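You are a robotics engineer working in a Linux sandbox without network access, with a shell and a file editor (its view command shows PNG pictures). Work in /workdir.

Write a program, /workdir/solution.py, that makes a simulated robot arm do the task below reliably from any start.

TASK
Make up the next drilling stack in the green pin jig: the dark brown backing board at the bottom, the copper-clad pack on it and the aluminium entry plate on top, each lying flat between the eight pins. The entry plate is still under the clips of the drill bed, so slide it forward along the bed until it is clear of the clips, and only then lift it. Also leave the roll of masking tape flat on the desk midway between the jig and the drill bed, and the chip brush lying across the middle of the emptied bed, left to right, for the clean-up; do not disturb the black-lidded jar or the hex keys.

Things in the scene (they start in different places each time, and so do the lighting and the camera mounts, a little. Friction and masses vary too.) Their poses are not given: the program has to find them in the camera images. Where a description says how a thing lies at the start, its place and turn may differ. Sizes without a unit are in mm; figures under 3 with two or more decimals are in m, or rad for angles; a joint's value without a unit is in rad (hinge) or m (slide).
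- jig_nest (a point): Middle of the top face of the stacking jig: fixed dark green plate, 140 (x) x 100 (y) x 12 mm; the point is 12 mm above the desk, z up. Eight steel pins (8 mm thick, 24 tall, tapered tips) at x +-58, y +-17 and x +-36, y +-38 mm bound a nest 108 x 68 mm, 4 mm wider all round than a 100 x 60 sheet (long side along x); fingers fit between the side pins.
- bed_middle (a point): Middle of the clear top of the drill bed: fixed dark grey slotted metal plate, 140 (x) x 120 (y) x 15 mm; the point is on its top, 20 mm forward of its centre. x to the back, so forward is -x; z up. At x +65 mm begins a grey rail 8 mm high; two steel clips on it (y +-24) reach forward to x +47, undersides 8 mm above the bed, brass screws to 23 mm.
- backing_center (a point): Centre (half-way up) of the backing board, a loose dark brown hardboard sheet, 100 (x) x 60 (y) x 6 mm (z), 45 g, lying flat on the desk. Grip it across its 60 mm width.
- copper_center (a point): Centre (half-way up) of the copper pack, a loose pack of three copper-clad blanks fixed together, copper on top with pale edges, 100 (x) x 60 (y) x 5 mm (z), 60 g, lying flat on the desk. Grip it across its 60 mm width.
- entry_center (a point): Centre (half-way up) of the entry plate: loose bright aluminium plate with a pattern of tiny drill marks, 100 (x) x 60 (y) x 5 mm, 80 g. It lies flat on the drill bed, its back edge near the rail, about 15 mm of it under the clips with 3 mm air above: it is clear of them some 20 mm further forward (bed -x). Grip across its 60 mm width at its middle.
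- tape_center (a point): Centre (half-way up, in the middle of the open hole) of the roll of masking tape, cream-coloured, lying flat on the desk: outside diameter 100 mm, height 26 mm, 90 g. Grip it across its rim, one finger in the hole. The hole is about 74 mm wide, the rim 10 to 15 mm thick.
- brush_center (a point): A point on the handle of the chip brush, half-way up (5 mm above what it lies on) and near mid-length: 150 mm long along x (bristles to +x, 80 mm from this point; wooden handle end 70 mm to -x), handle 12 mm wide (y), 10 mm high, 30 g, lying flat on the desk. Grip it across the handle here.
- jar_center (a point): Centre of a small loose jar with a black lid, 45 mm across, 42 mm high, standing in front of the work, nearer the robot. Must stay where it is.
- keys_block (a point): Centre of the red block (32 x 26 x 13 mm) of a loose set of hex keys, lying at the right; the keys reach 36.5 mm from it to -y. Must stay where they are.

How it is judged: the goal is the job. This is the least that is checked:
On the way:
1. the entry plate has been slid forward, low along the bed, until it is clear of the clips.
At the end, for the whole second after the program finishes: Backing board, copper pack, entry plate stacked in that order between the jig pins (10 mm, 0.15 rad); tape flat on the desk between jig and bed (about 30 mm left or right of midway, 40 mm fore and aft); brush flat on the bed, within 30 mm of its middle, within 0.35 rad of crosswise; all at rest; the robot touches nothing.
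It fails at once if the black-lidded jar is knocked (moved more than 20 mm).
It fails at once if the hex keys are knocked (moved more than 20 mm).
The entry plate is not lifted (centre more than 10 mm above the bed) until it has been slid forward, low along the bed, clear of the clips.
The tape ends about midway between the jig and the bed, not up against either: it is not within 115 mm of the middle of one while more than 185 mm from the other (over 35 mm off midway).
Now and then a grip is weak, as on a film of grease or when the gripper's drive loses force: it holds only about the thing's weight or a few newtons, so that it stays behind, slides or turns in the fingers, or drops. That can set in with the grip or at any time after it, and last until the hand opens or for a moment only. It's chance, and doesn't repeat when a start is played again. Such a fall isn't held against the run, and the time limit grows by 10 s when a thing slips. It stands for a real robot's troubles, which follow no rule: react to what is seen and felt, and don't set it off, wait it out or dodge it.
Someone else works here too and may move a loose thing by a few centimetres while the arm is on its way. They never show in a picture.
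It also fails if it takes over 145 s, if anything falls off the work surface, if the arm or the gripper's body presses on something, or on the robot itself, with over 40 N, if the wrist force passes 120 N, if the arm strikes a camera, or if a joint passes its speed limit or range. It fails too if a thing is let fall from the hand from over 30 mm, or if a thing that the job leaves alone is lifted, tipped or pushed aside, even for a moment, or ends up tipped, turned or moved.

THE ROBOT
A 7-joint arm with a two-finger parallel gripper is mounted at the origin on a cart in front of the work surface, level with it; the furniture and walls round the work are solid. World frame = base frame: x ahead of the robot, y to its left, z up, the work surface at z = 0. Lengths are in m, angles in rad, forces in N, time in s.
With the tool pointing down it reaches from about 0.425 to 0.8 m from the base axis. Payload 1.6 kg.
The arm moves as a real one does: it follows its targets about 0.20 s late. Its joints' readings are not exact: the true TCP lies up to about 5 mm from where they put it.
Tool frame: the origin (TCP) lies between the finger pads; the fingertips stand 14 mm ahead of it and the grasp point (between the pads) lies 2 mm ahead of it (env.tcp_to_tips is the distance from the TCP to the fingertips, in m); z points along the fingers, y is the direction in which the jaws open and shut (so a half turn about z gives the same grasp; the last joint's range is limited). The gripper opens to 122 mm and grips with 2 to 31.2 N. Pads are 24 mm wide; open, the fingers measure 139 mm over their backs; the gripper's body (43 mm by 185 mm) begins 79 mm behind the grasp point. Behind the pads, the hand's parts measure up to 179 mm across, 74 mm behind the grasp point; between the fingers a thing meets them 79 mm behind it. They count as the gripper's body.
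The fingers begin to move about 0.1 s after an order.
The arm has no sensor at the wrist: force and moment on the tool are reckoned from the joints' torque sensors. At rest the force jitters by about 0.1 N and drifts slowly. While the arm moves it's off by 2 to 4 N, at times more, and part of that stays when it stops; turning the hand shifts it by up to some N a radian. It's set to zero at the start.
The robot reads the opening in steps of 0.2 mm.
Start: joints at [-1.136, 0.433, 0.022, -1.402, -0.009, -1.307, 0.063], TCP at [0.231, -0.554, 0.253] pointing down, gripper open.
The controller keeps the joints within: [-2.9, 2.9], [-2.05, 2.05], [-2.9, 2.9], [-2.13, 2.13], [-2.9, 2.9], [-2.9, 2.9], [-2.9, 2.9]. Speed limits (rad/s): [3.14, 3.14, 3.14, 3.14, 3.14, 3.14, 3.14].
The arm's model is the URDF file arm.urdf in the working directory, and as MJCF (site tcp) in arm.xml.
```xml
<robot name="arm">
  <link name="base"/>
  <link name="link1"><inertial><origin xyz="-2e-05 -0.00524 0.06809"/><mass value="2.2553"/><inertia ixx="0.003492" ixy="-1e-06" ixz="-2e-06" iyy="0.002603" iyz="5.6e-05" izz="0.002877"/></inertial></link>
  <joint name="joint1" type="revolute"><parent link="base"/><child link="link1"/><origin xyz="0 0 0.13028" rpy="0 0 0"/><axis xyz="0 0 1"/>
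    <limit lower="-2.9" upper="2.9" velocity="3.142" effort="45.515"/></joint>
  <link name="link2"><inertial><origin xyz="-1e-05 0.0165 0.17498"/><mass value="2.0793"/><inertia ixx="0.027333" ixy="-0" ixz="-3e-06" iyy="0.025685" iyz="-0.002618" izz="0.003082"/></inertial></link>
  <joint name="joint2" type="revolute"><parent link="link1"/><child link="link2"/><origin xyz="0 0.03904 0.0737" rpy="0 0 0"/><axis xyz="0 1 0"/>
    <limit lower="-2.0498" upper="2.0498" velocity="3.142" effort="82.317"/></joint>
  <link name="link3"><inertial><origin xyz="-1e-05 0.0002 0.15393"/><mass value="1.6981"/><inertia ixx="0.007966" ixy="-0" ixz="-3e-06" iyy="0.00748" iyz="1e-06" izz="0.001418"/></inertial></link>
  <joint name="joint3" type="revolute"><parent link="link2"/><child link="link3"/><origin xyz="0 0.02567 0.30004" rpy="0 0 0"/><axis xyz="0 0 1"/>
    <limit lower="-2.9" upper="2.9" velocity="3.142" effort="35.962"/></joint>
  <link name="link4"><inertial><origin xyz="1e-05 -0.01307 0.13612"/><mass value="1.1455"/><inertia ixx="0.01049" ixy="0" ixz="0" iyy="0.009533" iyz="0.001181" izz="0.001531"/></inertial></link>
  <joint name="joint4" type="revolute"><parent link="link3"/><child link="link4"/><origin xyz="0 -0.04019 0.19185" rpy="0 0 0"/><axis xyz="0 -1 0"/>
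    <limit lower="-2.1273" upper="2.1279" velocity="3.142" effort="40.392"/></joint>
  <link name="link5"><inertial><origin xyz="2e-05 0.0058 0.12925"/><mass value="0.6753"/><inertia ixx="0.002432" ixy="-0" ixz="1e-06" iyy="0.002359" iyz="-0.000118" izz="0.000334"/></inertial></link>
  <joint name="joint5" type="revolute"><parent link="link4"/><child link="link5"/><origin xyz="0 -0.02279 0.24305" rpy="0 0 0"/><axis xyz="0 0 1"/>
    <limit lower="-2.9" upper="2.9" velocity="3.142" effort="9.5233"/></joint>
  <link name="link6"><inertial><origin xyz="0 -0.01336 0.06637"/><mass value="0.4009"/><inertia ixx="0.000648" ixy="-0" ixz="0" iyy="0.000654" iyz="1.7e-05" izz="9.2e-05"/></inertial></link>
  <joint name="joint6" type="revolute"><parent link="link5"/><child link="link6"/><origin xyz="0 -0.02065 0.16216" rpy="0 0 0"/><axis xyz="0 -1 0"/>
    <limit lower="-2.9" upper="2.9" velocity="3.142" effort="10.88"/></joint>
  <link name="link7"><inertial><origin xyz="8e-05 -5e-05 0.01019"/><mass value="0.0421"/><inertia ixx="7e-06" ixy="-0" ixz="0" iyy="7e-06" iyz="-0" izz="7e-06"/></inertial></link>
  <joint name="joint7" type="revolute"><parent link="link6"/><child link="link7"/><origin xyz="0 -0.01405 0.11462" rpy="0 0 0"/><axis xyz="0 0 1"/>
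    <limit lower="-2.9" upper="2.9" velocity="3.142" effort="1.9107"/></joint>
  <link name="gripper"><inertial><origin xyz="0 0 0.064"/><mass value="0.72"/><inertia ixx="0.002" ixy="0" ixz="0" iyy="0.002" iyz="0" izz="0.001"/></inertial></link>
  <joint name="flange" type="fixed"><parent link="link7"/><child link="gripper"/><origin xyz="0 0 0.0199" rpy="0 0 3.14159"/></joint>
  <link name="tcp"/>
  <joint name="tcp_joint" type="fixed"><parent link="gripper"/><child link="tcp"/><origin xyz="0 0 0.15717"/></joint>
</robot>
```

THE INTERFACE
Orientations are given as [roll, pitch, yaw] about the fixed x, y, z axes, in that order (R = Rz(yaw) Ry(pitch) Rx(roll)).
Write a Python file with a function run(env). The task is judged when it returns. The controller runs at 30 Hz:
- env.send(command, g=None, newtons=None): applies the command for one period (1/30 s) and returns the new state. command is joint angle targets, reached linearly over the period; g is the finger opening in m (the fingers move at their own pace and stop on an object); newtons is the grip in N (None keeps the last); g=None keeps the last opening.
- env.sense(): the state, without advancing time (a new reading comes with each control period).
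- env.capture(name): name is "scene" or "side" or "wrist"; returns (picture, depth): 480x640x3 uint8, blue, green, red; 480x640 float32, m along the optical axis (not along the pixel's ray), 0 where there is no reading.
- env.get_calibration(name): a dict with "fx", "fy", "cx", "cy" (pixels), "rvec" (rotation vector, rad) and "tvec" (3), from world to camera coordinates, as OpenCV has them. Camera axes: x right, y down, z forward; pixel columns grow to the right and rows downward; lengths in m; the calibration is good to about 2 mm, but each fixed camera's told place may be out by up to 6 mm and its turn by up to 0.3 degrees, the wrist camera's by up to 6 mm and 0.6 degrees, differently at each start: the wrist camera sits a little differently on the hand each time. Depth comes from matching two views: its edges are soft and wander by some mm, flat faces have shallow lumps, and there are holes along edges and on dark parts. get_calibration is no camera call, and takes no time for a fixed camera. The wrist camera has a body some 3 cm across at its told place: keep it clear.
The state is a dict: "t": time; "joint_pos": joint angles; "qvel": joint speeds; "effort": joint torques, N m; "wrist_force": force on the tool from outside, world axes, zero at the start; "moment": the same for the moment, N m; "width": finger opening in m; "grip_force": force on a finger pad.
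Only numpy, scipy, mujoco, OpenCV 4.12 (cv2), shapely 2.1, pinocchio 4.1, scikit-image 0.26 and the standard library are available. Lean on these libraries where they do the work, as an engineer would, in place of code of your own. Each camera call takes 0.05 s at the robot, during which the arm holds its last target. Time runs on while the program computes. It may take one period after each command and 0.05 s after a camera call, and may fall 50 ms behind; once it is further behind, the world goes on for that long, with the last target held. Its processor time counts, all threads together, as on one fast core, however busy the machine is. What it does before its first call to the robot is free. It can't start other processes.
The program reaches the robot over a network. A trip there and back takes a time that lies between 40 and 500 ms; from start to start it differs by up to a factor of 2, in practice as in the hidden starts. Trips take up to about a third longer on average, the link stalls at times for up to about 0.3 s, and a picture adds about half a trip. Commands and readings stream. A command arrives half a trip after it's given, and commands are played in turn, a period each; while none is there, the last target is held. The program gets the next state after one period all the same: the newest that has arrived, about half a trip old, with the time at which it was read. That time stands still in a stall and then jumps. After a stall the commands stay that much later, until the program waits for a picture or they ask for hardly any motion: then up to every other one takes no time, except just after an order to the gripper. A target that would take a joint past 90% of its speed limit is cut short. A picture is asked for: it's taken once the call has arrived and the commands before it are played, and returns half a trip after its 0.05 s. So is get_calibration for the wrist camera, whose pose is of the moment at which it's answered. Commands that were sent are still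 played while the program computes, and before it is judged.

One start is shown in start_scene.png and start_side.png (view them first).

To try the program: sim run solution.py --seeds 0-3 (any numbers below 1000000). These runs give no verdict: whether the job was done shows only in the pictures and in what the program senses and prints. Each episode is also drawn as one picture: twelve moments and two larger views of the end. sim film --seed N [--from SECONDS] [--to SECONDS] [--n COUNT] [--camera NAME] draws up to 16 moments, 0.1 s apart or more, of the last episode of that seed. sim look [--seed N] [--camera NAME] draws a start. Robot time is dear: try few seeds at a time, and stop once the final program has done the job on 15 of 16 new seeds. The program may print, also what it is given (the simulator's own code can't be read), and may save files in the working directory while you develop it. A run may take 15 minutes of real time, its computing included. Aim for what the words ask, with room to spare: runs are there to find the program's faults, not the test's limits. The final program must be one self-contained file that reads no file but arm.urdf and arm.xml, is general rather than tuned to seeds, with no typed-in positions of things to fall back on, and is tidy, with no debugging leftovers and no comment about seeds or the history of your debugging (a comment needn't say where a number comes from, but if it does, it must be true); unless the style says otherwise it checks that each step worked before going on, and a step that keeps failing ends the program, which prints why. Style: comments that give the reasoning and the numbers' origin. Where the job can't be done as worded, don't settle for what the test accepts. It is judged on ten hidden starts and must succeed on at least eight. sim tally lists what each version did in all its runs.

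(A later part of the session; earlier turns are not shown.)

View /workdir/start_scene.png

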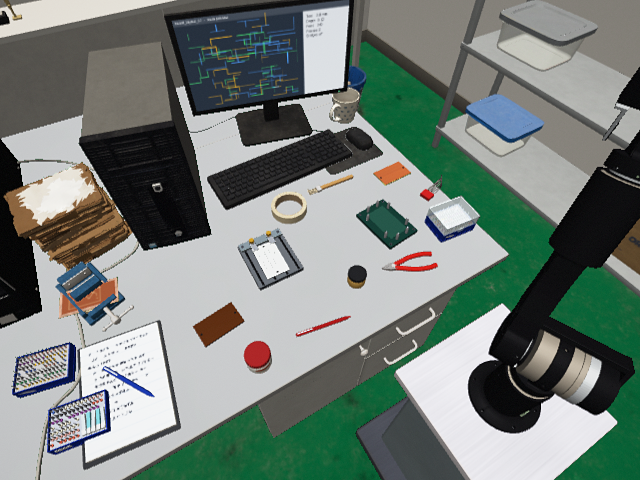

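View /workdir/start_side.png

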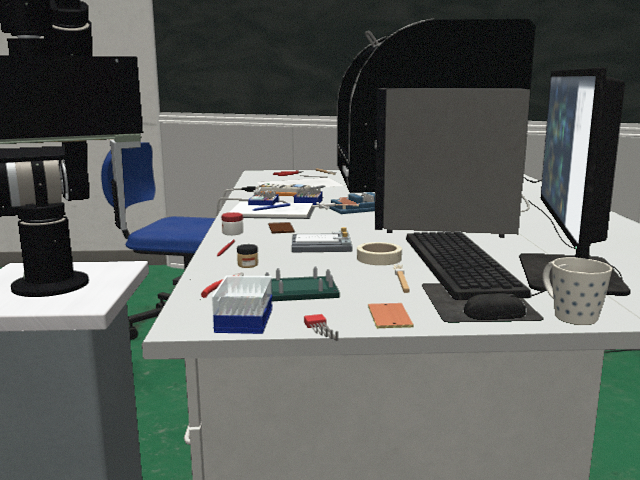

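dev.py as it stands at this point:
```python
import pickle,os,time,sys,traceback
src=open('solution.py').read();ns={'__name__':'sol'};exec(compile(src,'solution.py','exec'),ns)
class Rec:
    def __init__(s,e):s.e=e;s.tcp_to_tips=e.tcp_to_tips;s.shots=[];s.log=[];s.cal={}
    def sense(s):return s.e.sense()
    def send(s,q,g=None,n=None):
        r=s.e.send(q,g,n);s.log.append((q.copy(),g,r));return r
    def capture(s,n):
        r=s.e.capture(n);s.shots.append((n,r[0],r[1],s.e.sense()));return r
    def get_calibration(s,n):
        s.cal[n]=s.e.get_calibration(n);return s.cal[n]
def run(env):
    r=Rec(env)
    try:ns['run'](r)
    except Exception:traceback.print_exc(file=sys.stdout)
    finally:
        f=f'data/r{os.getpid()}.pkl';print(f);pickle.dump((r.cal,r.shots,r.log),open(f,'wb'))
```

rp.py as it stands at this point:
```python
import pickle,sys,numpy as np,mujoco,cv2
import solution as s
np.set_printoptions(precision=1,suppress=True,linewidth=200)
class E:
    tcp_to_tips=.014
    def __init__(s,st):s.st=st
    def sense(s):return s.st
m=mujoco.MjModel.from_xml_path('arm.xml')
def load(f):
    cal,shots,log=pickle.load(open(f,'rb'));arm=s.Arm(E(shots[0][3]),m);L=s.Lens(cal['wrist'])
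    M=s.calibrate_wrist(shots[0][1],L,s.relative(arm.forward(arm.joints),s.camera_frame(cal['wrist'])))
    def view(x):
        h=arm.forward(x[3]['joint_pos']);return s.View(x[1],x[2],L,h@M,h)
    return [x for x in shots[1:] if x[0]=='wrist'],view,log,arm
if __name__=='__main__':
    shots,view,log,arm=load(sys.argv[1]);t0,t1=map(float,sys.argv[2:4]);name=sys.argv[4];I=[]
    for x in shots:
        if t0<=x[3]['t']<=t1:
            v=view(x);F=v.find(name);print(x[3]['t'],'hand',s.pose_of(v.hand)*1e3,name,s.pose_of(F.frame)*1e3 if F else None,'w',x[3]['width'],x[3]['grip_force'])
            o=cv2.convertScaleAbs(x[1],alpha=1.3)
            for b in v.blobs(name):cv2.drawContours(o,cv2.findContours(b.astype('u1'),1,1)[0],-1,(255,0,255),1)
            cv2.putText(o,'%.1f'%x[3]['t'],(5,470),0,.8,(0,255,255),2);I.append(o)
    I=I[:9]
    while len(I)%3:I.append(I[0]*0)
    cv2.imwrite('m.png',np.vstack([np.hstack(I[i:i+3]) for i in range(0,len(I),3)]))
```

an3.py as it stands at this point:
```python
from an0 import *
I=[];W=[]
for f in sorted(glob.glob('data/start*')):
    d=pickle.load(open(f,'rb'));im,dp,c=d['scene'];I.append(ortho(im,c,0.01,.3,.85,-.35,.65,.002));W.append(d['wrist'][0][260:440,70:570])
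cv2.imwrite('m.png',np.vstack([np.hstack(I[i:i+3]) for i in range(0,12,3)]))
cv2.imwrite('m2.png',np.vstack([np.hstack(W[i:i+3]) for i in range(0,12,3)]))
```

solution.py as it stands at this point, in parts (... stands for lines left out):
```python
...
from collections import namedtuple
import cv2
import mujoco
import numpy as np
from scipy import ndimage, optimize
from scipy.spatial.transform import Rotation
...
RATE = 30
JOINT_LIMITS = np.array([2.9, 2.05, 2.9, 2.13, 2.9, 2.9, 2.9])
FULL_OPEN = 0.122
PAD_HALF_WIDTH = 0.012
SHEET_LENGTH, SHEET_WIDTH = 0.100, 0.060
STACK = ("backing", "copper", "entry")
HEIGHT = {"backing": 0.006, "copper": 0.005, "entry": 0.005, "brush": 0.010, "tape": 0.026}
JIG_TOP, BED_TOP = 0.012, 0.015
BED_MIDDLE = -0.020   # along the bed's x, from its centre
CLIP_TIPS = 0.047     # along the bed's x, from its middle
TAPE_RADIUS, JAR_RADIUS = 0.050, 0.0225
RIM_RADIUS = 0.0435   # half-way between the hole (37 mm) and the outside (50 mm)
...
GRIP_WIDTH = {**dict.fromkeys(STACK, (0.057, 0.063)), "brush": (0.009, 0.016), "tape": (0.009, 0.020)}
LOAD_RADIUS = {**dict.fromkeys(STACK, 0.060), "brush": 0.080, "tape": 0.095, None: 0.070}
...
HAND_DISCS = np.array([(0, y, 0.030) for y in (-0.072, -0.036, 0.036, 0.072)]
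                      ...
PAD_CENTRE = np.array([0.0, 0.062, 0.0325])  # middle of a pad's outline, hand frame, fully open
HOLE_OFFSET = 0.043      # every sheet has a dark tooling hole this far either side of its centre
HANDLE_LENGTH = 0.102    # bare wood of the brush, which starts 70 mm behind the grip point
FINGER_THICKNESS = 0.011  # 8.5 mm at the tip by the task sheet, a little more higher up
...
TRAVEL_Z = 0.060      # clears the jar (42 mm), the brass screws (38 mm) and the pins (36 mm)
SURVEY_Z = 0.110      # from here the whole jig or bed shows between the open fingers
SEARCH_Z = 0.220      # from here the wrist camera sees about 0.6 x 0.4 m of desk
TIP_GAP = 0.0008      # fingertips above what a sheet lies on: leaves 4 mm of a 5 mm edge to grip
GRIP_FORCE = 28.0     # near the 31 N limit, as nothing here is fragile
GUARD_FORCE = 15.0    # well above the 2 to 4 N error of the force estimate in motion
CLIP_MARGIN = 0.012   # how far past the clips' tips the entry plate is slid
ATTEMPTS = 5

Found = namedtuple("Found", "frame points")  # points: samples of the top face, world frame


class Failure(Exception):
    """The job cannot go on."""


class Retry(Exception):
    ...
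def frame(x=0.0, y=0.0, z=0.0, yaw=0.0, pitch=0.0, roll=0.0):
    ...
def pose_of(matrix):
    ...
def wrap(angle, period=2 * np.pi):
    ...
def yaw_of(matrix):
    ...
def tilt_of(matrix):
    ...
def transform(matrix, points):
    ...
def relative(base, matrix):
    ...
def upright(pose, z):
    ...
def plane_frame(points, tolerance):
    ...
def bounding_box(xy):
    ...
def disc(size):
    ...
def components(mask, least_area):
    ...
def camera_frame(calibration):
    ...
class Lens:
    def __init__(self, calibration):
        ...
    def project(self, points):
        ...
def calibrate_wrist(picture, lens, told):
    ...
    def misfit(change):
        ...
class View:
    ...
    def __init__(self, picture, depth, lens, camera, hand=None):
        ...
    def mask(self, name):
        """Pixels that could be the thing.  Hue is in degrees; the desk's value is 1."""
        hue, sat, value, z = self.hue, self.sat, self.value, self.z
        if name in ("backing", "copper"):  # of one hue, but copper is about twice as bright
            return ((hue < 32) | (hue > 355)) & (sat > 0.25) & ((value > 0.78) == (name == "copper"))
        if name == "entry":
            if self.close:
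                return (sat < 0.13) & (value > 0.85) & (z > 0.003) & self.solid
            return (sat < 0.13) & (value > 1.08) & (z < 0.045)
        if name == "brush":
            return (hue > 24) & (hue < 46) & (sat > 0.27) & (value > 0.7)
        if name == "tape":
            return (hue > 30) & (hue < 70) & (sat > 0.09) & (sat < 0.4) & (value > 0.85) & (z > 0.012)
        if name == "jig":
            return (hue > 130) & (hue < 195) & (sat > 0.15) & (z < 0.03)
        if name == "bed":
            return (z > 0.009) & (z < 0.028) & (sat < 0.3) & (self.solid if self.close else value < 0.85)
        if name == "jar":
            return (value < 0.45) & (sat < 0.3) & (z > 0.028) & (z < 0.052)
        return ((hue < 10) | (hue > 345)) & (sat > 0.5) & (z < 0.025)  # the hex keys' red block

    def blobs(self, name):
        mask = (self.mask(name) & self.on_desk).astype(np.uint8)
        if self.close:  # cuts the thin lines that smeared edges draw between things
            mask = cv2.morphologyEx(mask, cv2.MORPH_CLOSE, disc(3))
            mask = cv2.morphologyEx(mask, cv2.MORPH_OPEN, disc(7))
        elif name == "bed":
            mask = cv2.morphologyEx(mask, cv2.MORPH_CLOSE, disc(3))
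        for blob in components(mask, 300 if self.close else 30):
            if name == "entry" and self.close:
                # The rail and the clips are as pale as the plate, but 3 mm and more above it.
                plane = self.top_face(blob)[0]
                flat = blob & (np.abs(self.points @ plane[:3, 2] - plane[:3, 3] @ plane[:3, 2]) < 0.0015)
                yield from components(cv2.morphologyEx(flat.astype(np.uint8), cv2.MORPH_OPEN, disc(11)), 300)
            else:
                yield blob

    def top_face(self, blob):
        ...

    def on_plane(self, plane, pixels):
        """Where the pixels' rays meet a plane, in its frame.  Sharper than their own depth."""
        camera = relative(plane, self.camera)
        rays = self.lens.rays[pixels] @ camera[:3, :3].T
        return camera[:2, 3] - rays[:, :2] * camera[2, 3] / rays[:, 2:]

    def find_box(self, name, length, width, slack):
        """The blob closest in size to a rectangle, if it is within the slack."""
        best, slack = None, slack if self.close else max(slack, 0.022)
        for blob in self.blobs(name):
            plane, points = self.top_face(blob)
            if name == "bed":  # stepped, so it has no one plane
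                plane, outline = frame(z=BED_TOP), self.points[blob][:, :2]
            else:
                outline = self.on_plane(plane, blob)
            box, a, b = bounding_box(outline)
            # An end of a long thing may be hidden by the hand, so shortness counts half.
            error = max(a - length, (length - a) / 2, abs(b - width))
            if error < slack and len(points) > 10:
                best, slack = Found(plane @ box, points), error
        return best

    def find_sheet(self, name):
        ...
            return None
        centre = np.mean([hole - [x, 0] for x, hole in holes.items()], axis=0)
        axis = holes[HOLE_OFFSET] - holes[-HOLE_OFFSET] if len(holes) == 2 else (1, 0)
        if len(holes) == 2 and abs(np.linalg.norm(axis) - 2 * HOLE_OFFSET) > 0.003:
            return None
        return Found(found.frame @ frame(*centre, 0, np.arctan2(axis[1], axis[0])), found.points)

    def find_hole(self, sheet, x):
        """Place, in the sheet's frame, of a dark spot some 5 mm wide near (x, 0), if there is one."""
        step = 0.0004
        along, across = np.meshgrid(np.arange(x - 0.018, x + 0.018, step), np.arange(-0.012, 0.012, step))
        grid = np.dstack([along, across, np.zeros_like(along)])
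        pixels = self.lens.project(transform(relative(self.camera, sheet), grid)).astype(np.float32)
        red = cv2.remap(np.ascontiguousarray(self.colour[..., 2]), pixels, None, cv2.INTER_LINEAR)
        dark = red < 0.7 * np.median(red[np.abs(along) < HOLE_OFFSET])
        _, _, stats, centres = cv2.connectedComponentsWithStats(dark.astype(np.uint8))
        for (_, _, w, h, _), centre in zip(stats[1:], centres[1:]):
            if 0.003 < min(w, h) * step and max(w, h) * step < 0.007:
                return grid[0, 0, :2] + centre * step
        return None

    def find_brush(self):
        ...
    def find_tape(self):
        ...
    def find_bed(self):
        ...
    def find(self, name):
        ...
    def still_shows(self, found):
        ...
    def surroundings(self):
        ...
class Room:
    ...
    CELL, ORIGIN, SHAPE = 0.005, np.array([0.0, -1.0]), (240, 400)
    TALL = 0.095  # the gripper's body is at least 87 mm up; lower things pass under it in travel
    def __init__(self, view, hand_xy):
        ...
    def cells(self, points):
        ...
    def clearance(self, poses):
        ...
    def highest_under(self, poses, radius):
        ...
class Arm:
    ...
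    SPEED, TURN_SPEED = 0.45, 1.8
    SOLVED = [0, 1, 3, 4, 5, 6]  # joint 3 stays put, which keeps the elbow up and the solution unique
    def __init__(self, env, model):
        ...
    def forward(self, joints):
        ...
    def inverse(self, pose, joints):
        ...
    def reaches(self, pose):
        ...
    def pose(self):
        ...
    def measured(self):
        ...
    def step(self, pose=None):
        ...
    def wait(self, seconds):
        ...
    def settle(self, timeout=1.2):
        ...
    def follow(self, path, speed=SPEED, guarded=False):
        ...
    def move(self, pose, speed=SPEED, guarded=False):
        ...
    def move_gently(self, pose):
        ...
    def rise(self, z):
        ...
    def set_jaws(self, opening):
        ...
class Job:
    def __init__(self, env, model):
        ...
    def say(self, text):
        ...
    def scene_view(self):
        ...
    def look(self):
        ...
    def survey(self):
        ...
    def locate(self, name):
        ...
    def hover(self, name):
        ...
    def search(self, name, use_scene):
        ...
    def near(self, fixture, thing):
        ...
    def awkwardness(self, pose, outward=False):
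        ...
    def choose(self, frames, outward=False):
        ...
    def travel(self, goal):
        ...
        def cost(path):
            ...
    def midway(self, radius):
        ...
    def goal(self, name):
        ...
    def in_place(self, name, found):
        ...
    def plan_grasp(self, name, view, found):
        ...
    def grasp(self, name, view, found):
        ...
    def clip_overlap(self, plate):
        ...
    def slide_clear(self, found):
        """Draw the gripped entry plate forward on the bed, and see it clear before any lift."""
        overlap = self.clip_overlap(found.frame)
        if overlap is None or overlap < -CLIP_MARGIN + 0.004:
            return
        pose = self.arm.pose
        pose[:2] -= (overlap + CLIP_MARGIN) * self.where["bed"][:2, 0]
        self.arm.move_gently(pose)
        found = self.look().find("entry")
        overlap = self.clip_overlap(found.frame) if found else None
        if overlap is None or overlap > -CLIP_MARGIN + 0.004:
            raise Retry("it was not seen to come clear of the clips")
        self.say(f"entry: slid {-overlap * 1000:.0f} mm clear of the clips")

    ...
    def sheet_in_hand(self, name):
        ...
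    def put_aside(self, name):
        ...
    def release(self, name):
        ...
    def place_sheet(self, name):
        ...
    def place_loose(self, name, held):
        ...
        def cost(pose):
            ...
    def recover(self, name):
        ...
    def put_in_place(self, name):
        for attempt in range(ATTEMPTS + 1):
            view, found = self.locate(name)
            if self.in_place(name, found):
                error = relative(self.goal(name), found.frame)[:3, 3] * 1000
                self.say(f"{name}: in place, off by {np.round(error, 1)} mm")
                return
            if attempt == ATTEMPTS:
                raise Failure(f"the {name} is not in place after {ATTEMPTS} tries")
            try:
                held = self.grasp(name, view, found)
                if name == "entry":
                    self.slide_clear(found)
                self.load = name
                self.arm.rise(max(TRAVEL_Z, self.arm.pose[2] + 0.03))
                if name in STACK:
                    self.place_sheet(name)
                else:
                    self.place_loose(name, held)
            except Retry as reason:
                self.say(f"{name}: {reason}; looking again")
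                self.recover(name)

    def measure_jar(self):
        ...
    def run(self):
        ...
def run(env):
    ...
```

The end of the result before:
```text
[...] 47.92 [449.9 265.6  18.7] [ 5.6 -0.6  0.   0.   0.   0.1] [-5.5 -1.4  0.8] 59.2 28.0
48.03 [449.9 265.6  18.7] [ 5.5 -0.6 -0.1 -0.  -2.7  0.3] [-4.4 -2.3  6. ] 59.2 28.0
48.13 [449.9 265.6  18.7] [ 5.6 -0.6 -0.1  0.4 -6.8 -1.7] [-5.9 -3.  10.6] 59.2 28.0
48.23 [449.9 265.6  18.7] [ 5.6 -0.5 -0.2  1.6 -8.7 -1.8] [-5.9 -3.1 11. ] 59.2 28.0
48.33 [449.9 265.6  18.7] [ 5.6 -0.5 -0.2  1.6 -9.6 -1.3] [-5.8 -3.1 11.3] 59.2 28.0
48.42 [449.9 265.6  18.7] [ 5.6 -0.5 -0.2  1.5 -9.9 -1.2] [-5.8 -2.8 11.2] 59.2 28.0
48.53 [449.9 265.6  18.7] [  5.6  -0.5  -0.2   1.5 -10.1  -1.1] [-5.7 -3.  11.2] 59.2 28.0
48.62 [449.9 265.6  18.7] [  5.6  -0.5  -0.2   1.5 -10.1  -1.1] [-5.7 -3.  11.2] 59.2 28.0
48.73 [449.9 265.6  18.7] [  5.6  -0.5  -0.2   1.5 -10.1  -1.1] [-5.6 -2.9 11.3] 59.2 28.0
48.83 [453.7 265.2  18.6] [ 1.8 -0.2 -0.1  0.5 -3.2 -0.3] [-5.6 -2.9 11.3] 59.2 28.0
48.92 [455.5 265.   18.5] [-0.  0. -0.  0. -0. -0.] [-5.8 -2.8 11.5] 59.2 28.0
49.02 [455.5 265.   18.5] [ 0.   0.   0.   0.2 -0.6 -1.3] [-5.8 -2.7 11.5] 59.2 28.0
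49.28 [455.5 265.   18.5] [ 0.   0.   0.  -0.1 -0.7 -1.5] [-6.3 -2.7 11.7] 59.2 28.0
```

```bash
cd /workdir; python - <<'E'
s=open('solution.py').read()
def rep(a,b):
    global s
    assert s.count(a)==1,(s.count(a),a)
    s=s.replace(a,b)
rep('''        if overlap is None or overlap < -CLIP_MARGIN + 0.004:
            return
        pose = self.arm.pose
''','''        if overlap is None or overlap < -CLIP_MARGIN / 2:
            return
        # Dragged hard, the plate tips the soft wrist and jams on the bed, so its weight is taken
        # off by 1 mm of the 3 mm of air under the clips.
        pose = self.arm.pose + [0, 0, 0.001, 0, 0, 0]
        self.arm.move(pose)
        self.arm.wait(0.2)
''')
rep("overlap > -CLIP_MARGIN + 0.004","overlap > -CLIP_MARGIN / 2")
open('solution.py','w').write(s)
E
sim run dev.py --seeds 0,2,3,4
```

```text
seed 0: ran (82.12 s, 0.19 s of it while the program computed)
  peaks (forces smoothed over 0.04 s; joint_speed as a share of its limit): {'wrist_N': 5.27, 'joint_speed': 0.56}
  printed:
     19.4 s  backing: in place, off by [ 0.1 -0.2  0.2] mm
     33.9 s  copper: in place, off by [ 0.  -0.2  0.2] mm
     40.9 s  entry: slid 13 mm clear of the clips
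     47.4 s  entry: in place, off by [-0.2 -0.6  0.2] mm
     59.9 s  brush: in place, off by [-0.8  0.2  0.2] mm
     75.2 s  tape: in place, off by [ 1.3 -1.8  0.2] mm
     77.7 s  brush: in place, off by [-1.1  0.1  0.2] mm
     80.7 s  entry: in place, off by [-1.  -1.5  0.2] mm
     80.7 s  done
    data/r1544.pkl
seed 2: ran (88.28 s, 0.18 s of it while the program computed)
  peaks (forces smoothed over 0.04 s; joint_speed as a share of its limit): {'wrist_N': 5.78, 'joint_speed': 0.57}; upsets: ['backing_board was moved 19 mm at 7.3 s']
  printed:
     23.3 s  backing: in place, off by [0.  0.6 0.3] mm
     37.6 s  copper: in place, off by [0.  0.1 0.3] mm
     45.3 s  entry: slid 13 mm clear of the clips
     52.5 s  entry: in place, off by [-0.1  0.   0.3] mm
     65.7 s  brush: in place, off by [ 0.1 -0.   0.2] mm
     81.1 s  tape: in place, off by [-1.5 -2.2  0.3] mm
     83.8 s  brush: in place, off by [-0.7  0.6  0.1] mm
     86.8 s  entry: in place, off by [-0.4 -0.6  0.3] mm
     86.8 s  done
    data/r1545.pkl
seed 3: ran (83.74 s, 0.24 s of it while the program computed)
  peaks (forces smoothed over 0.04 s; joint_speed as a share of its limit): {'wrist_N': 5.2, 'joint_speed': 0.57}; upsets: ['backing_board was moved 25 mm at 2.2 s']
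  printed:
     20.5 s  backing: in place, off by [0.2 0.2 0.3] mm
     34.4 s  copper: in place, off by [0.3 0.1 0.3] mm
     41.8 s  entry: slid 13 mm clear of the clips
     48.4 s  entry: in place, off by [ 0.2 -0.2  0.3] mm
     60.9 s  brush: in place, off by [0.1 0.4 0.2] mm
     76.8 s  tape: in place, off by [-2.3 -2.5  0.3] mm
     79.4 s  brush: in place, off by [0.2 0.1 0.3] mm
     82.2 s  entry: in place, off by [ 0.3 -0.6  0.4] mm
     82.2 s  done
    data/r1546.pkl
seed 4: stopped at 96.47 s: the program stopped with an error, or used up its computing time (96.47 s, 0.07 s of it while the program computed)
  peaks (forces smoothed over 0.04 s; joint_speed as a share of its limit): {'wrist_N': 5.16, 'joint_speed': 0.57}
  printed:
    Traceback (most recent call last):
      File "/workdir/dev.py", line 17, in run
        f=f'data/r{os.getpid()}.pkl';print(f);pickle.dump((r.cal,r.shots,r.log),open(f,'wb'))
                                              ~~~~~~~~~~~^^^^^^^^^^^^^^^^^^^^^^^^^^^^^^^^^^^^
    OSError: [Errno 27] File too large
     12.8 s  backing: it slipped out of the fingers; looking again
     27.4 s  backing: in place, off by [-0.1 -0.   0.2] mm
     41.3 s  copper: in place, off by [-0.2  0.8  0.2] mm
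     47.8 s  entry: it was not seen to come clear of the clips; looking again
     55.1 s  entry: slid 13 mm clear of the clips
     61.8 s  entry: in place, off by [ 0.1 -0.1  0.2] mm
     74.8 s  brush: in place, off by [0.3 0.8 0. ] mm
     90.5 s  tape: in place, off by [1.  0.7 0.2] mm
     93.4 s  brush: in place, off by [-0.1  1.1  0.1] mm
     96.4 s  entry: in place, off by [ 0.1 -0.5  0.2] mm
     96.4 s  done
    data/r1550.pkl
seed 0 drawn, picture: /workdir/pics/film_20_0.png
seed 2 drawn, picture: /workdir/pics/film_20_2.png
seed 3 drawn, picture: /workdir/pics/film_20_3.png
seed 4 drawn, picture: /workdir/pics/film_20_4.png
4 run
```

```bash
cd /workdir; rm data/r1550.pkl data/r142*; python - <<'E'
s=open('dev.py').read()
s=s.replace("pickle.dump((r.cal,r.shots,r.log),open(f,'wb'))","\n        for i in range(0,len(r.shots),20):pickle.dump(r.shots[i:i+20],open(f+'.%02d'%(i//20),'wb'))\n        pickle.dump((r.cal,r.log),open(f,'wb'))")
open('dev.py','w').write(s)
s=open('rp.py').read()
s=s.replace("cal,shots,log=pickle.load(open(f,'rb'));","import glob;cal,log=pickle.load(open(f,'rb'));shots=sum([pickle.load(open(g,'rb')) for g in sorted(glob.glob(f+'.*'))],[]);")
open('rp.py','w').write(s)
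E
python - <<'E'
import pickle,glob
for f in glob.glob('/workdir/data/r*.pkl'):
    c,s,l=pickle.load(open(f,'rb'));pickle.dump(s,open(f+'.00','wb'));pickle.dump((c,l),open(f,'wb'))
E
sim film --seed 4 --from 45 --to 48.5 --n 8 --camera wrist; df -h . | tail -1
```

View /workdir/pics/part_4_0.png

```text
picture: /workdir/pics/part_1_4.png
/dev/vda        252G  2.7G   79G   4% /
```

```text
The path /workdir/pics/part_4_0.png does not exist. Please provide a valid path.
```

View /workdir/pics/part_1_4.png

```bash
cd /workdir; sim run dev.py --seeds 5-10 | grep -v "in place"
```

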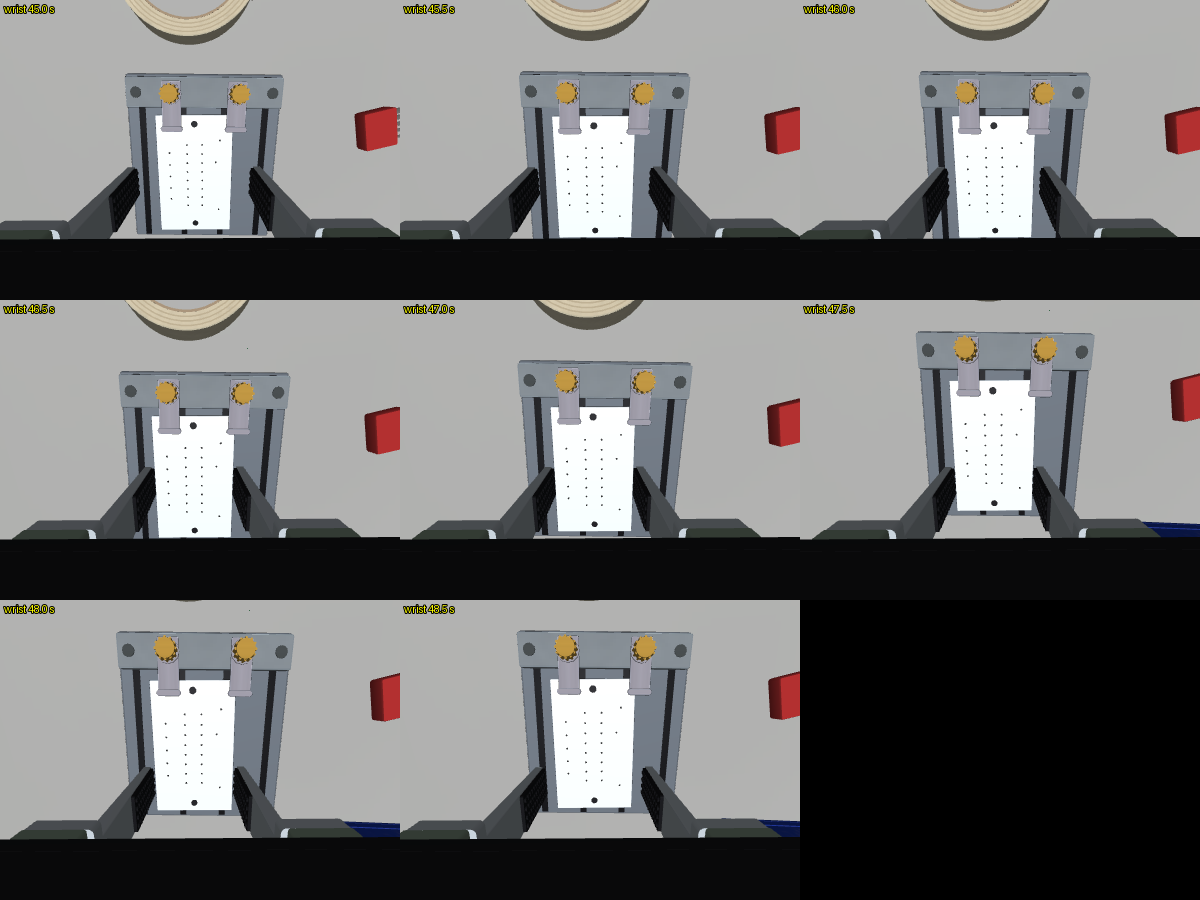

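```text
seed 5: ran (105.66 s, 0.42 s of it while the program computed)
  peaks (forces smoothed over 0.04 s; joint_speed as a share of its limit): {'wrist_N': 4.19, 'joint_speed': 0.58}
  printed:
      9.5 s  searching for the backing
     52.7 s  entry: slid 12 mm clear of the clips
     67.3 s  brush: it slipped out of the fingers; looking again
    104.1 s  done
    data/r1694.pkl
seed 6: ran (83.43 s, 0.21 s of it while the program computed)
  peaks (forces smoothed over 0.04 s; joint_speed as a share of its limit): {'wrist_N': 5.66, 'joint_speed': 0.48}
  printed:
     41.4 s  entry: slid 10 mm clear of the clips
     82.0 s  done
    data/r1695.pkl
seed 7: ran (86.02 s, 0.27 s of it while the program computed)
  peaks (forces smoothed over 0.04 s; joint_speed as a share of its limit): {'wrist_N': 5.46, 'joint_speed': 0.59}
  printed:
     43.6 s  entry: slid 13 mm clear of the clips
     84.5 s  done
    data/r1696.pkl
seed 8: ran (101.39 s, 0.17 s of it while the program computed)
  peaks (forces smoothed over 0.04 s; joint_speed as a share of its limit): {'wrist_N': 5.28, 'joint_speed': 0.58}; upsets: ['backing_board was moved 16 mm at 6.3 s']
  printed:
     41.4 s  entry: slid 13 mm clear of the clips
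     55.0 s  brush: it slipped out of the fingers; looking again
     78.6 s  tape: it slipped out of the fingers; looking again
    100.0 s  done
    data/r1698.pkl
seed 9: ran (83.94 s, 0.26 s of it while the program computed)
  peaks (forces smoothed over 0.04 s; joint_speed as a share of its limit): {'wrist_N': 4.83, 'joint_speed': 0.61}; upsets: ['backing_board was moved 22 mm at 6.5 s']
  printed:
     42.1 s  entry: slid 12 mm clear of the clips
     82.5 s  done
    data/r1747.pkl
seed 10: ran (82.77 s, 0.14 s of it while the program computed)
  peaks (forces smoothed over 0.04 s; joint_speed as a share of its limit): {'wrist_N': 5.14, 'joint_speed': 0.57}
  printed:
     41.2 s  entry: slid 13 mm clear of the clips
     81.3 s  done
    data/r1750.pkl
seed 5 drawn, picture: /workdir/pics/film_26_5.png
seed 6 drawn, picture: /workdir/pics/film_26_6.png
seed 7 drawn, picture: /workdir/pics/film_26_7.png
seed 8 drawn, picture: /workdir/pics/film_26_8.png
seed 9 drawn, picture: /workdir/pics/film_26_9.png
seed 10 drawn, picture: /workdir/pics/film_26_10.png
6 run
```

```bash
cd /workdir; python rp.py data/r1694.pkl 7 26 backing; cat > mg.py <<'E'
from rp import *
import glob
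np.set_printoptions(precision=2)
for f in sorted(glob.glob('data/r*.pkl')):
    shots,view,log,arm=load(f);st={}
    for x in shots:
        v=view(x)
        for n in('backing','copper','entry','brush','tape','jig','jar'):
            F=v.find(n)
            if F and np.linalg.norm(F.frame[:2,3]-v.hand[:2,3])<.06:
                u,w=np.clip(v.lens.project(s.transform(np.linalg.inv(v.camera),F.points)).round().astype(int),0,(639,479)).T
                h=(v.hue[w,u]+90)%360-90
                st.setdefault(n,[]).append([np.percentile(a,[5,95]) for a in(h,v.sat[w,u],v.value[w,u])])
    print(f)
    for n,a in st.items():
        a=np.array(a);print('  %-8s'%n,len(a),*['[%.2f %.2f]'%(a[:,i,0].min(),a[:,i,1].max()) for i in range(3)])
E
python mg.py | sort | grep -v data
```

View /workdir/m.png

```text
9.4667 hand [ 623.4 -213.4   61.4 1316.5   -4.8    2.1] backing None w 0.121923 0.0
11.9917 hand [ 623.5 -213.1  219.3 1316.9   -5.     2.6] backing None w 0.121923 0.0
19.1083 hand [  630.2  -199.8    60.5 -1820.5     1.9     0. ] backing [ 622.9 -210.5    6.2 1313.9   -0.7    0.3] w 0.121923 0.0
22.4 hand [  622.9  -210.6     1.1 -1827.8     1.2     0. ] backing [ 623.1 -210.7    6.2 1313.9    0.8    1.2] w 0.086013 0.0
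24.3 hand [  622.7  -210.5    59.4 -1827.9     1.3    -0.8] backing [ 622.7 -210.6   64.5 1314.7    0.6    2.2] w 0.059508000000000005 27.999703288078308
  backing  5 [19.83 23.82] [0.34 0.50] [0.57 0.73]
  backing  5 [19.92 24.06] [0.39 0.60] [0.47 0.68]
  backing  5 [20.47 23.85] [0.43 0.58] [0.47 0.62]
  backing  5 [20.93 24.86] [0.38 0.56] [0.54 0.77]
  backing  5 [21.17 24.54] [0.35 0.55] [0.51 0.74]
  backing  5 [21.25 24.45] [0.37 0.55] [0.52 0.70]
  backing  5 [21.28 24.21] [0.40 0.56] [0.57 0.74]
  backing  5 [21.87 24.27] [0.42 0.55] [0.63 0.77]
  backing  6 [20.50 24.12] [0.32 0.60] [0.48 0.75]
  brush    4 [30.76 34.36] [0.34 0.38] [0.94 1.01]
  brush    4 [31.21 33.56] [0.30 0.34] [0.98 1.01]
  brush    4 [31.29 34.01] [0.34 0.38] [0.97 1.03]
  brush    4 [31.66 34.56] [0.32 0.35] [0.99 1.01]
  brush    4 [31.75 34.69] [0.34 0.36] [0.97 1.00]
  brush    4 [31.92 34.31] [0.34 0.37] [0.99 1.01]
  brush    4 [31.96 34.14] [0.33 0.37] [0.98 1.00]
  brush    6 [31.88 35.18] [0.31 0.36] [0.99 1.01]
  brush    6 [32.94 34.85] [0.29 0.34] [0.99 1.00]
  copper   5 [17.54 20.00] [0.47 0.50] [0.98 1.04]
  copper   5 [18.09 19.73] [0.46 0.50] [0.97 1.03]
  copper   5 [18.41 20.54] [0.47 0.50] [1.09 1.18]
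  copper   5 [19.35 21.60] [0.43 0.48] [1.02 1.19]
  copper   5 [19.99 22.00] [0.46 0.50] [0.93 0.99]
  copper   5 [20.45 23.01] [0.45 0.49] [1.03 1.08]
  copper   5 [20.68 23.37] [0.41 0.47] [1.01 1.06]
  copper   6 [17.62 19.93] [0.49 0.52] [1.02 1.21]
  copper   6 [20.97 24.98] [0.34 0.49] [0.82 1.02]
  entry    8 [-71.74 269.82] [0.00 0.01] [1.29 1.32]
  entry    8 [-77.89 268.99] [0.00 0.01] [1.22 1.34]
  entry    8 [180.24 256.80] [0.01 0.03] [1.34 1.37]
  entry    8 [184.07 234.40] [0.00 0.05] [1.30 1.35]
  entry    8 [190.48 229.93] [0.02 0.08] [1.30 1.35]
  entry    8 [206.48 233.00] [0.03 0.04] [1.20 1.34]
  entry    8 [207.49 239.09] [0.02 0.04] [1.18 1.30]
  entry    8 [208.87 224.24] [0.05 0.06] [1.20 1.31]
  entry    8 [209.56 238.87] [0.02 0.04] [1.19 1.36]
  jar      1 [-62.19 240.00] [0.00 0.08] [0.25 0.28]
  jar      1 [-73.55 269.81] [0.01 0.08] [0.25 0.27]
  jar      1 [-75.91 267.22] [0.02 0.07] [0.27 0.29]
  jar      1 [-76.51 263.28] [0.01 0.08] [0.24 0.26]
  jar      1 [-79.87 220.26] [0.01 0.03] [0.41 0.43]
  jar      1 [-86.22 261.61] [0.02 0.08] [0.23 0.27]
  jar      1 [-88.83 262.40] [0.03 0.09] [0.24 0.27]
  jar      1 [-88.92 260.72] [0.03 0.10] [0.25 0.28]
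  jar      1 [205.29 269.83] [0.03 0.07] [0.26 0.29]
  jig      1 [160.76 167.42] [0.21 0.36] [0.45 0.79]
  jig      1 [164.30 169.94] [0.22 0.36] [0.55 0.88]
  jig      1 [165.33 170.61] [0.20 0.34] [0.45 0.80]
  jig      1 [166.23 172.21] [0.26 0.40] [0.39 0.64]
  jig      1 [169.00 173.52] [0.24 0.31] [0.53 0.77]
  jig      2 [165.85 172.90] [0.24 0.39] [0.41 0.69]
  jig      2 [166.94 174.21] [0.28 0.44] [0.37 0.57]
  jig      2 [171.65 178.10] [0.28 0.42] [0.42 0.74]
  jig      3 [170.73 176.28] [0.27 0.42] [0.46 0.80]
  tape     3 [35.08 41.91] [0.11 0.15] [1.04 1.17]
  tape     3 [36.04 44.13] [0.11 0.16] [1.06 1.20]
  tape     3 [36.46 44.38] [0.11 0.15] [1.05 1.15]
  tape     3 [36.53 45.09] [0.10 0.14] [1.04 1.19]
  tape     3 [36.72 44.14] [0.12 0.16] [1.05 1.19]
  tape     3 [37.37 43.41] [0.11 0.15] [1.04 1.16]
  tape     3 [37.44 42.26] [0.10 0.14] [1.04 1.14]
  tape     3 [37.94 45.71] [0.10 0.15] [1.05 1.15]
  tape     6 [37.35 42.40] [0.11 0.16] [1.04 1.16]
```

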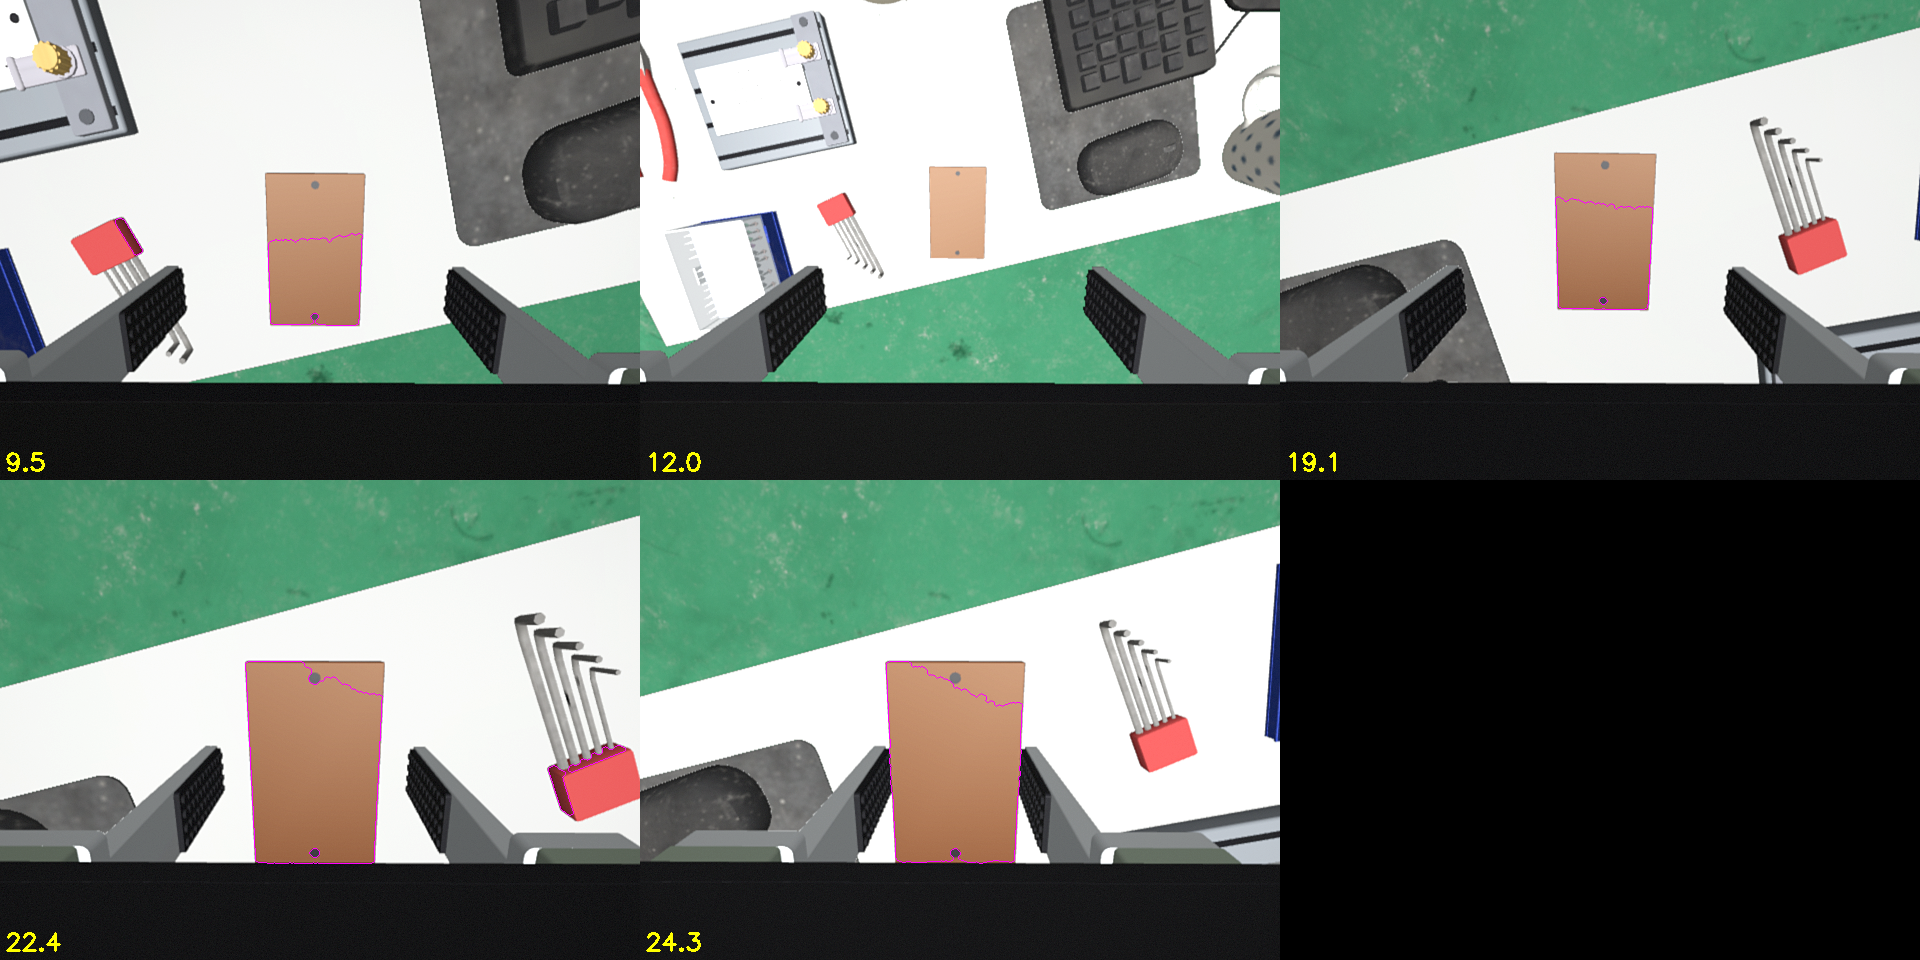

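```bash
cd /workdir; python - <<'E'
s=open('solution.py').read()
def rep(a,b):
    global s
    assert s.count(a)==1,(s.count(a),a)
    s=s.replace(a,b)
rep('''Found = namedtuple("Found", "frame points")  # points: samples of the top face, world frame
''','''# points: samples of the top face in the world frame; chroma: its median red minus blue
Found = namedtuple("Found", "frame points chroma", defaults=[0.0])
''')
a=s.index('        if name in ("backing", "copper"):  # of one');b=s.index('        if name == "entry":\n            if self.close')
s=s[:a]+'''        if name in ("backing", "copper"):  # both of hue 15 to 25; find_sheet tells them apart
            return (hue > 6) & (hue < 30) & (sat > 0.18)
'''+s[b:]
rep("(hue > 24) & (hue < 46) & (sat > 0.27) & (value > 0.7)","(hue > 27) & (hue < 46) & (sat > (0.2 if self.close else 0.27)) & (value > 0.7)")
rep("(hue > 30) & (hue < 70) & (sat > 0.09) & (sat < 0.4) & (value > 0.85) & (z > 0.012)","(hue > 28) & (hue < 70) & (sat > 0.06) & (sat < 0.4) & (value > 0.85) & (z > 0.012)")
rep("(hue < 195) & (sat > 0.15)","(hue < 195) & (sat > 0.11)")
rep("(value < 0.45) & (sat < 0.3)","(value < (0.7 if self.close else 0.5)) & (sat < 0.3)")
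rep('''            if name == "entry" and self.close:
                # The rail and the clips are as pale as the plate, but 3 mm and more above it.
                plane = self.top_face(blob)[0]
                flat = blob & (np.abs(self.points @ plane[:3, 2] - plane[:3, 3] @ plane[:3, 2]) < 0.0015)
                yield from components(cv2.morphologyEx(flat.astype(np.uint8), cv2.MORPH_OPEN, disc(11)), 300)
            else:
                yield blob
''','''            yield from self.flat_parts(blob) if name in STACK and self.close else [blob]

    def flat_parts(self, blob):
        """Split a blob by planes: a sheet may overlap one of its colour, and the rail and the clips
        are as pale as the entry plate, but all those differ from it by 3 mm or more in height."""
        for _ in range(2):
            if blob.sum() < 1500:
                return
            plane = self.top_face(blob)[0]
            flat = blob & (np.abs(self.points @ plane[:3, 2] - plane[:3, 3] @ plane[:3, 2]) < 0.0015)
            yield from components(cv2.morphologyEx(flat.astype(np.uint8), cv2.MORPH_OPEN, disc(11)), 1500)
            blob = cv2.morphologyEx((blob & ~flat).astype(np.uint8), cv2.MORPH_OPEN, disc(11)) > 0
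''')
a=s.index('    def find_box');b=s.index('    def find_hole')
s=s[:a]+'''    def find_boxes(self, name, length, width, slack):
        """The blobs that are the size of a rectangle to within the slack, the closest first."""
        fits, slack = [], slack if self.close else max(slack, 0.022)
        for blob in self.blobs(name):
            plane, points = self.top_face(blob)
            if name == "bed":  # stepped, so it has no one plane
                plane, outline = frame(z=BED_TOP), self.points[blob][:, :2]
            else:
                outline = self.on_plane(plane, blob)
            box, a, b = bounding_box(outline)
            # An end of a long thing may be hidden by the hand, so shortness counts half.
            error = max(a - length, (length - a) / 2, abs(b - width))
            if error < slack and len(points) > 10:
                chroma = np.median(self.colour[blob] @ [-1, 0, 1])
                fits.append((error, Found(plane @ box, points, chroma)))
        return [found for _, found in sorted(fits, key=lambda fit: fit[0])]

    def find_box(self, name, length, width, slack):
        return next(iter(self.find_boxes(name, length, width, slack)), None)

    def find_sheet(self, name):
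        sheets = self.find_boxes(name, SHEET_LENGTH, SHEET_WIDTH, 0.016)
        if self.close:
            sheets = [sheet for sheet in map(self.fix_by_holes, sheets) if sheet]
        # A sheen can make the brown board as bright as the copper, but it adds no chroma.
        if name == "backing":
            sheets = sorted((s for s in sheets if s.chroma < 10), key=lambda s: s.chroma)
        elif name == "copper":
            sheets = sorted((s for s in sheets if s.chroma > 0), key=lambda s: -s.chroma)
        self.all=sheets
        return next(iter(sheets), None)

    def fix_by_holes(self, found):
        """A sheet's holes give its pose to a fraction of a millimetre even when an edge is hidden."""
        holes = {x: self.find_hole(found.frame, x) for x in (-HOLE_OFFSET, HOLE_OFFSET)}
        holes = {x: hole for x, hole in holes.items() if hole is not None}
        axis = holes[HOLE_OFFSET] - holes[-HOLE_OFFSET] if len(holes) == 2 else (2 * HOLE_OFFSET, 0)
        if not holes or abs(np.linalg.norm(axis) - 2 * HOLE_OFFSET) > 0.003:
            return None
        centre = np.mean([hole - [x, 0] for x, hole in holes.items()], axis=0)
        return found._replace(frame=found.frame @ frame(*centre, 0, np.arctan2(axis[1], axis[0])))

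'''+s[b:]
rep('''        red = cv2.remap(np.ascontiguousarray(self.colour[..., 2]), pixels, None, cv2.INTER_LINEAR)
        dark = red < 0.7 * np.median(red[np.abs(along) < HOLE_OFFSET])
''','''        # Taking off some blue takes off most of any sheen.
        red = cv2.remap(self.colour, pixels, None, cv2.INTER_LINEAR) @ [-0.6, 0, 1]
        dark = red < 0.65 * np.median(red[np.abs(along) < HOLE_OFFSET - 0.005])
''')
open('solution.py','w').write(s)
E
cat > mg2.py <<'E'
from rp import *
import glob,time
np.set_printoptions(precision=2)
for f in sorted(glob.glob('data/start*')):
    d=pickle.load(open(f,'rb'));im,dp,c=d['scene'];v=s.View(im,dp,s.Lens(c),s.camera_frame(c));v.find('backing')
    print([(a.frame[:2,3],round(a.chroma,2)) for a in v.all],[n for n in('jig','bed','brush','tape','jar','keys','entry') if not v.find(n)])
for f in sorted(glob.glob('data/r*.pkl')):
    shots,view,log,arm=load(f);o=[];cnt={};T=0
    for x in shots:
        v=view(x);t=time.process_time();v.find('backing');T=max(T,time.process_time()-t);o+=['%.0f:%.2f'%(x[3]['t'],a.chroma) for a in v.all]
        for n in('entry','brush','tape','jig','jar','bed'):
            F=v.find(n)
            if F and np.linalg.norm(F.frame[:2,3]-v.hand[:2,3])<.06:cnt[n]=cnt.get(n,0)+1
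    print(f,*o,cnt,round(T,2))
E
python mg2.py
```

```text
[(array([0.68, 0.04]), np.float64(0.33)), (array([ 0.67, -0.2 ]), np.float64(0.76))] []
[(array([0.46, 0.44]), np.float64(0.39)), (array([ 0.64, -0.16]), np.float64(0.76))] []
[(array([0.65, 0.2 ]), np.float64(0.32)), (array([0.5 , 0.47]), np.float64(0.82))] []
[(array([0.48, 0.44]), np.float64(0.21)), (array([0.62, 0.17]), np.float64(0.67))] []
[(array([0.66, 0.21]), np.float64(0.23)), (array([0.5 , 0.47]), np.float64(0.67))] []
[(array([ 0.66, -0.18]), np.float64(0.32)), (array([0.69, 0.12]), np.float64(0.77))] []
[(array([ 0.66, -0.14]), np.float64(0.32)), (array([0.68, 0.06]), np.float64(0.73))] []
[(array([ 0.64, -0.18]), np.float64(0.31)), (array([0.51, 0.46]), np.float64(0.7))] []
[(array([ 0.63, -0.21]), np.float64(0.43)), (array([0.5 , 0.41]), np.float64(0.75))] []
[(array([0.43, 0.47]), np.float64(0.32)), (array([0.67, 0.22]), np.float64(0.66))] []
[(array([0.42, 0.42]), np.float64(0.31)), (array([ 0.67, -0.19]), np.float64(0.77))] []
[(array([0.69, 0.18]), np.float64(0.28)), (array([0.45, 0.44]), np.float64(0.67))] []
data/r1544.pkl 5:0.53 7:0.27 11:0.27 13:0.27 16:0.27 19:0.27 22:0.55 25:0.54 27:0.54 30:0.53 34:0.54 {'jig': 1, 'entry': 8, 'bed': 4, 'brush': 4, 'jar': 1, 'tape': 3} 0.04
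data/r1545.pkl 9:0.27 10:0.26 15:0.26 17:0.26 19:0.28 23:0.27 26:0.48 29:0.48 31:0.47 34:0.49 38:0.49 {'jig': 2, 'entry': 8, 'bed': 4, 'brush': 4, 'jar': 1, 'tape': 3} 0.04
data/r1546.pkl 9:0.27 12:0.27 14:0.27 17:0.27 20:0.26 23:0.51 26:0.49 28:0.47 31:0.52 34:0.55 {'jig': 2, 'entry': 8, 'bed': 4, 'brush': 4, 'jar': 1, 'tape': 3} 0.04
data/r1694.pkl 6:0.47 9:0.32 12:0.30 19:0.33 22:0.34 24:0.33 27:0.33 27:0.46 31:0.33 31:0.46 34:0.48 37:0.48 39:0.47 41:0.48 45:0.47 {'entry': 8, 'bed': 5, 'jig': 1, 'brush': 6, 'jar': 1, 'tape': 3} 0.07
data/r1695.pkl 8:0.27 11:0.28 13:0.27 16:0.28 20:0.28 23:0.48 26:0.50 28:0.49 30:0.51 34:0.50 {'jig': 2, 'entry': 8, 'bed': 3, 'brush': 4, 'jar': 1, 'tape': 3} 0.06
data/r1696.pkl 6:0.32 8:0.31 11:0.31 13:0.31 16:0.31 20:0.31 23:0.46 27:0.47 28:0.45 32:0.47 35:0.47 {'jig': 5, 'entry': 7, 'bed': 4, 'brush': 4, 'jar': 1, 'tape': 3} 0.04
data/r1698.pkl 6:0.49 8:0.30 11:0.30 13:0.30 16:0.31 20:0.30 23:0.50 26:0.50 28:0.50 31:0.49 34:0.48 {'jig': 3, 'entry': 8, 'bed': 4, 'brush': 6, 'jar': 1, 'tape': 6} 0.05
data/r1747.pkl 4:0.49 6:0.26 8:0.25 11:0.27 13:0.28 15:0.28 20:0.28 23:0.44 26:0.46 28:0.46 32:0.48 35:0.47 {'entry': 8, 'bed': 3, 'jig': 1, 'brush': 4, 'jar': 1, 'tape': 3} 0.05
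data/r1750.pkl 6:0.27 6:0.55 8:0.28 11:0.28 13:0.28 17:0.27 21:0.27 23:0.54 26:0.56 28:0.54 31:0.54 34:0.55 {'jig': 3, 'entry': 8, 'bed': 4, 'brush': 4, 'jar': 1, 'tape': 3} 0.07
```

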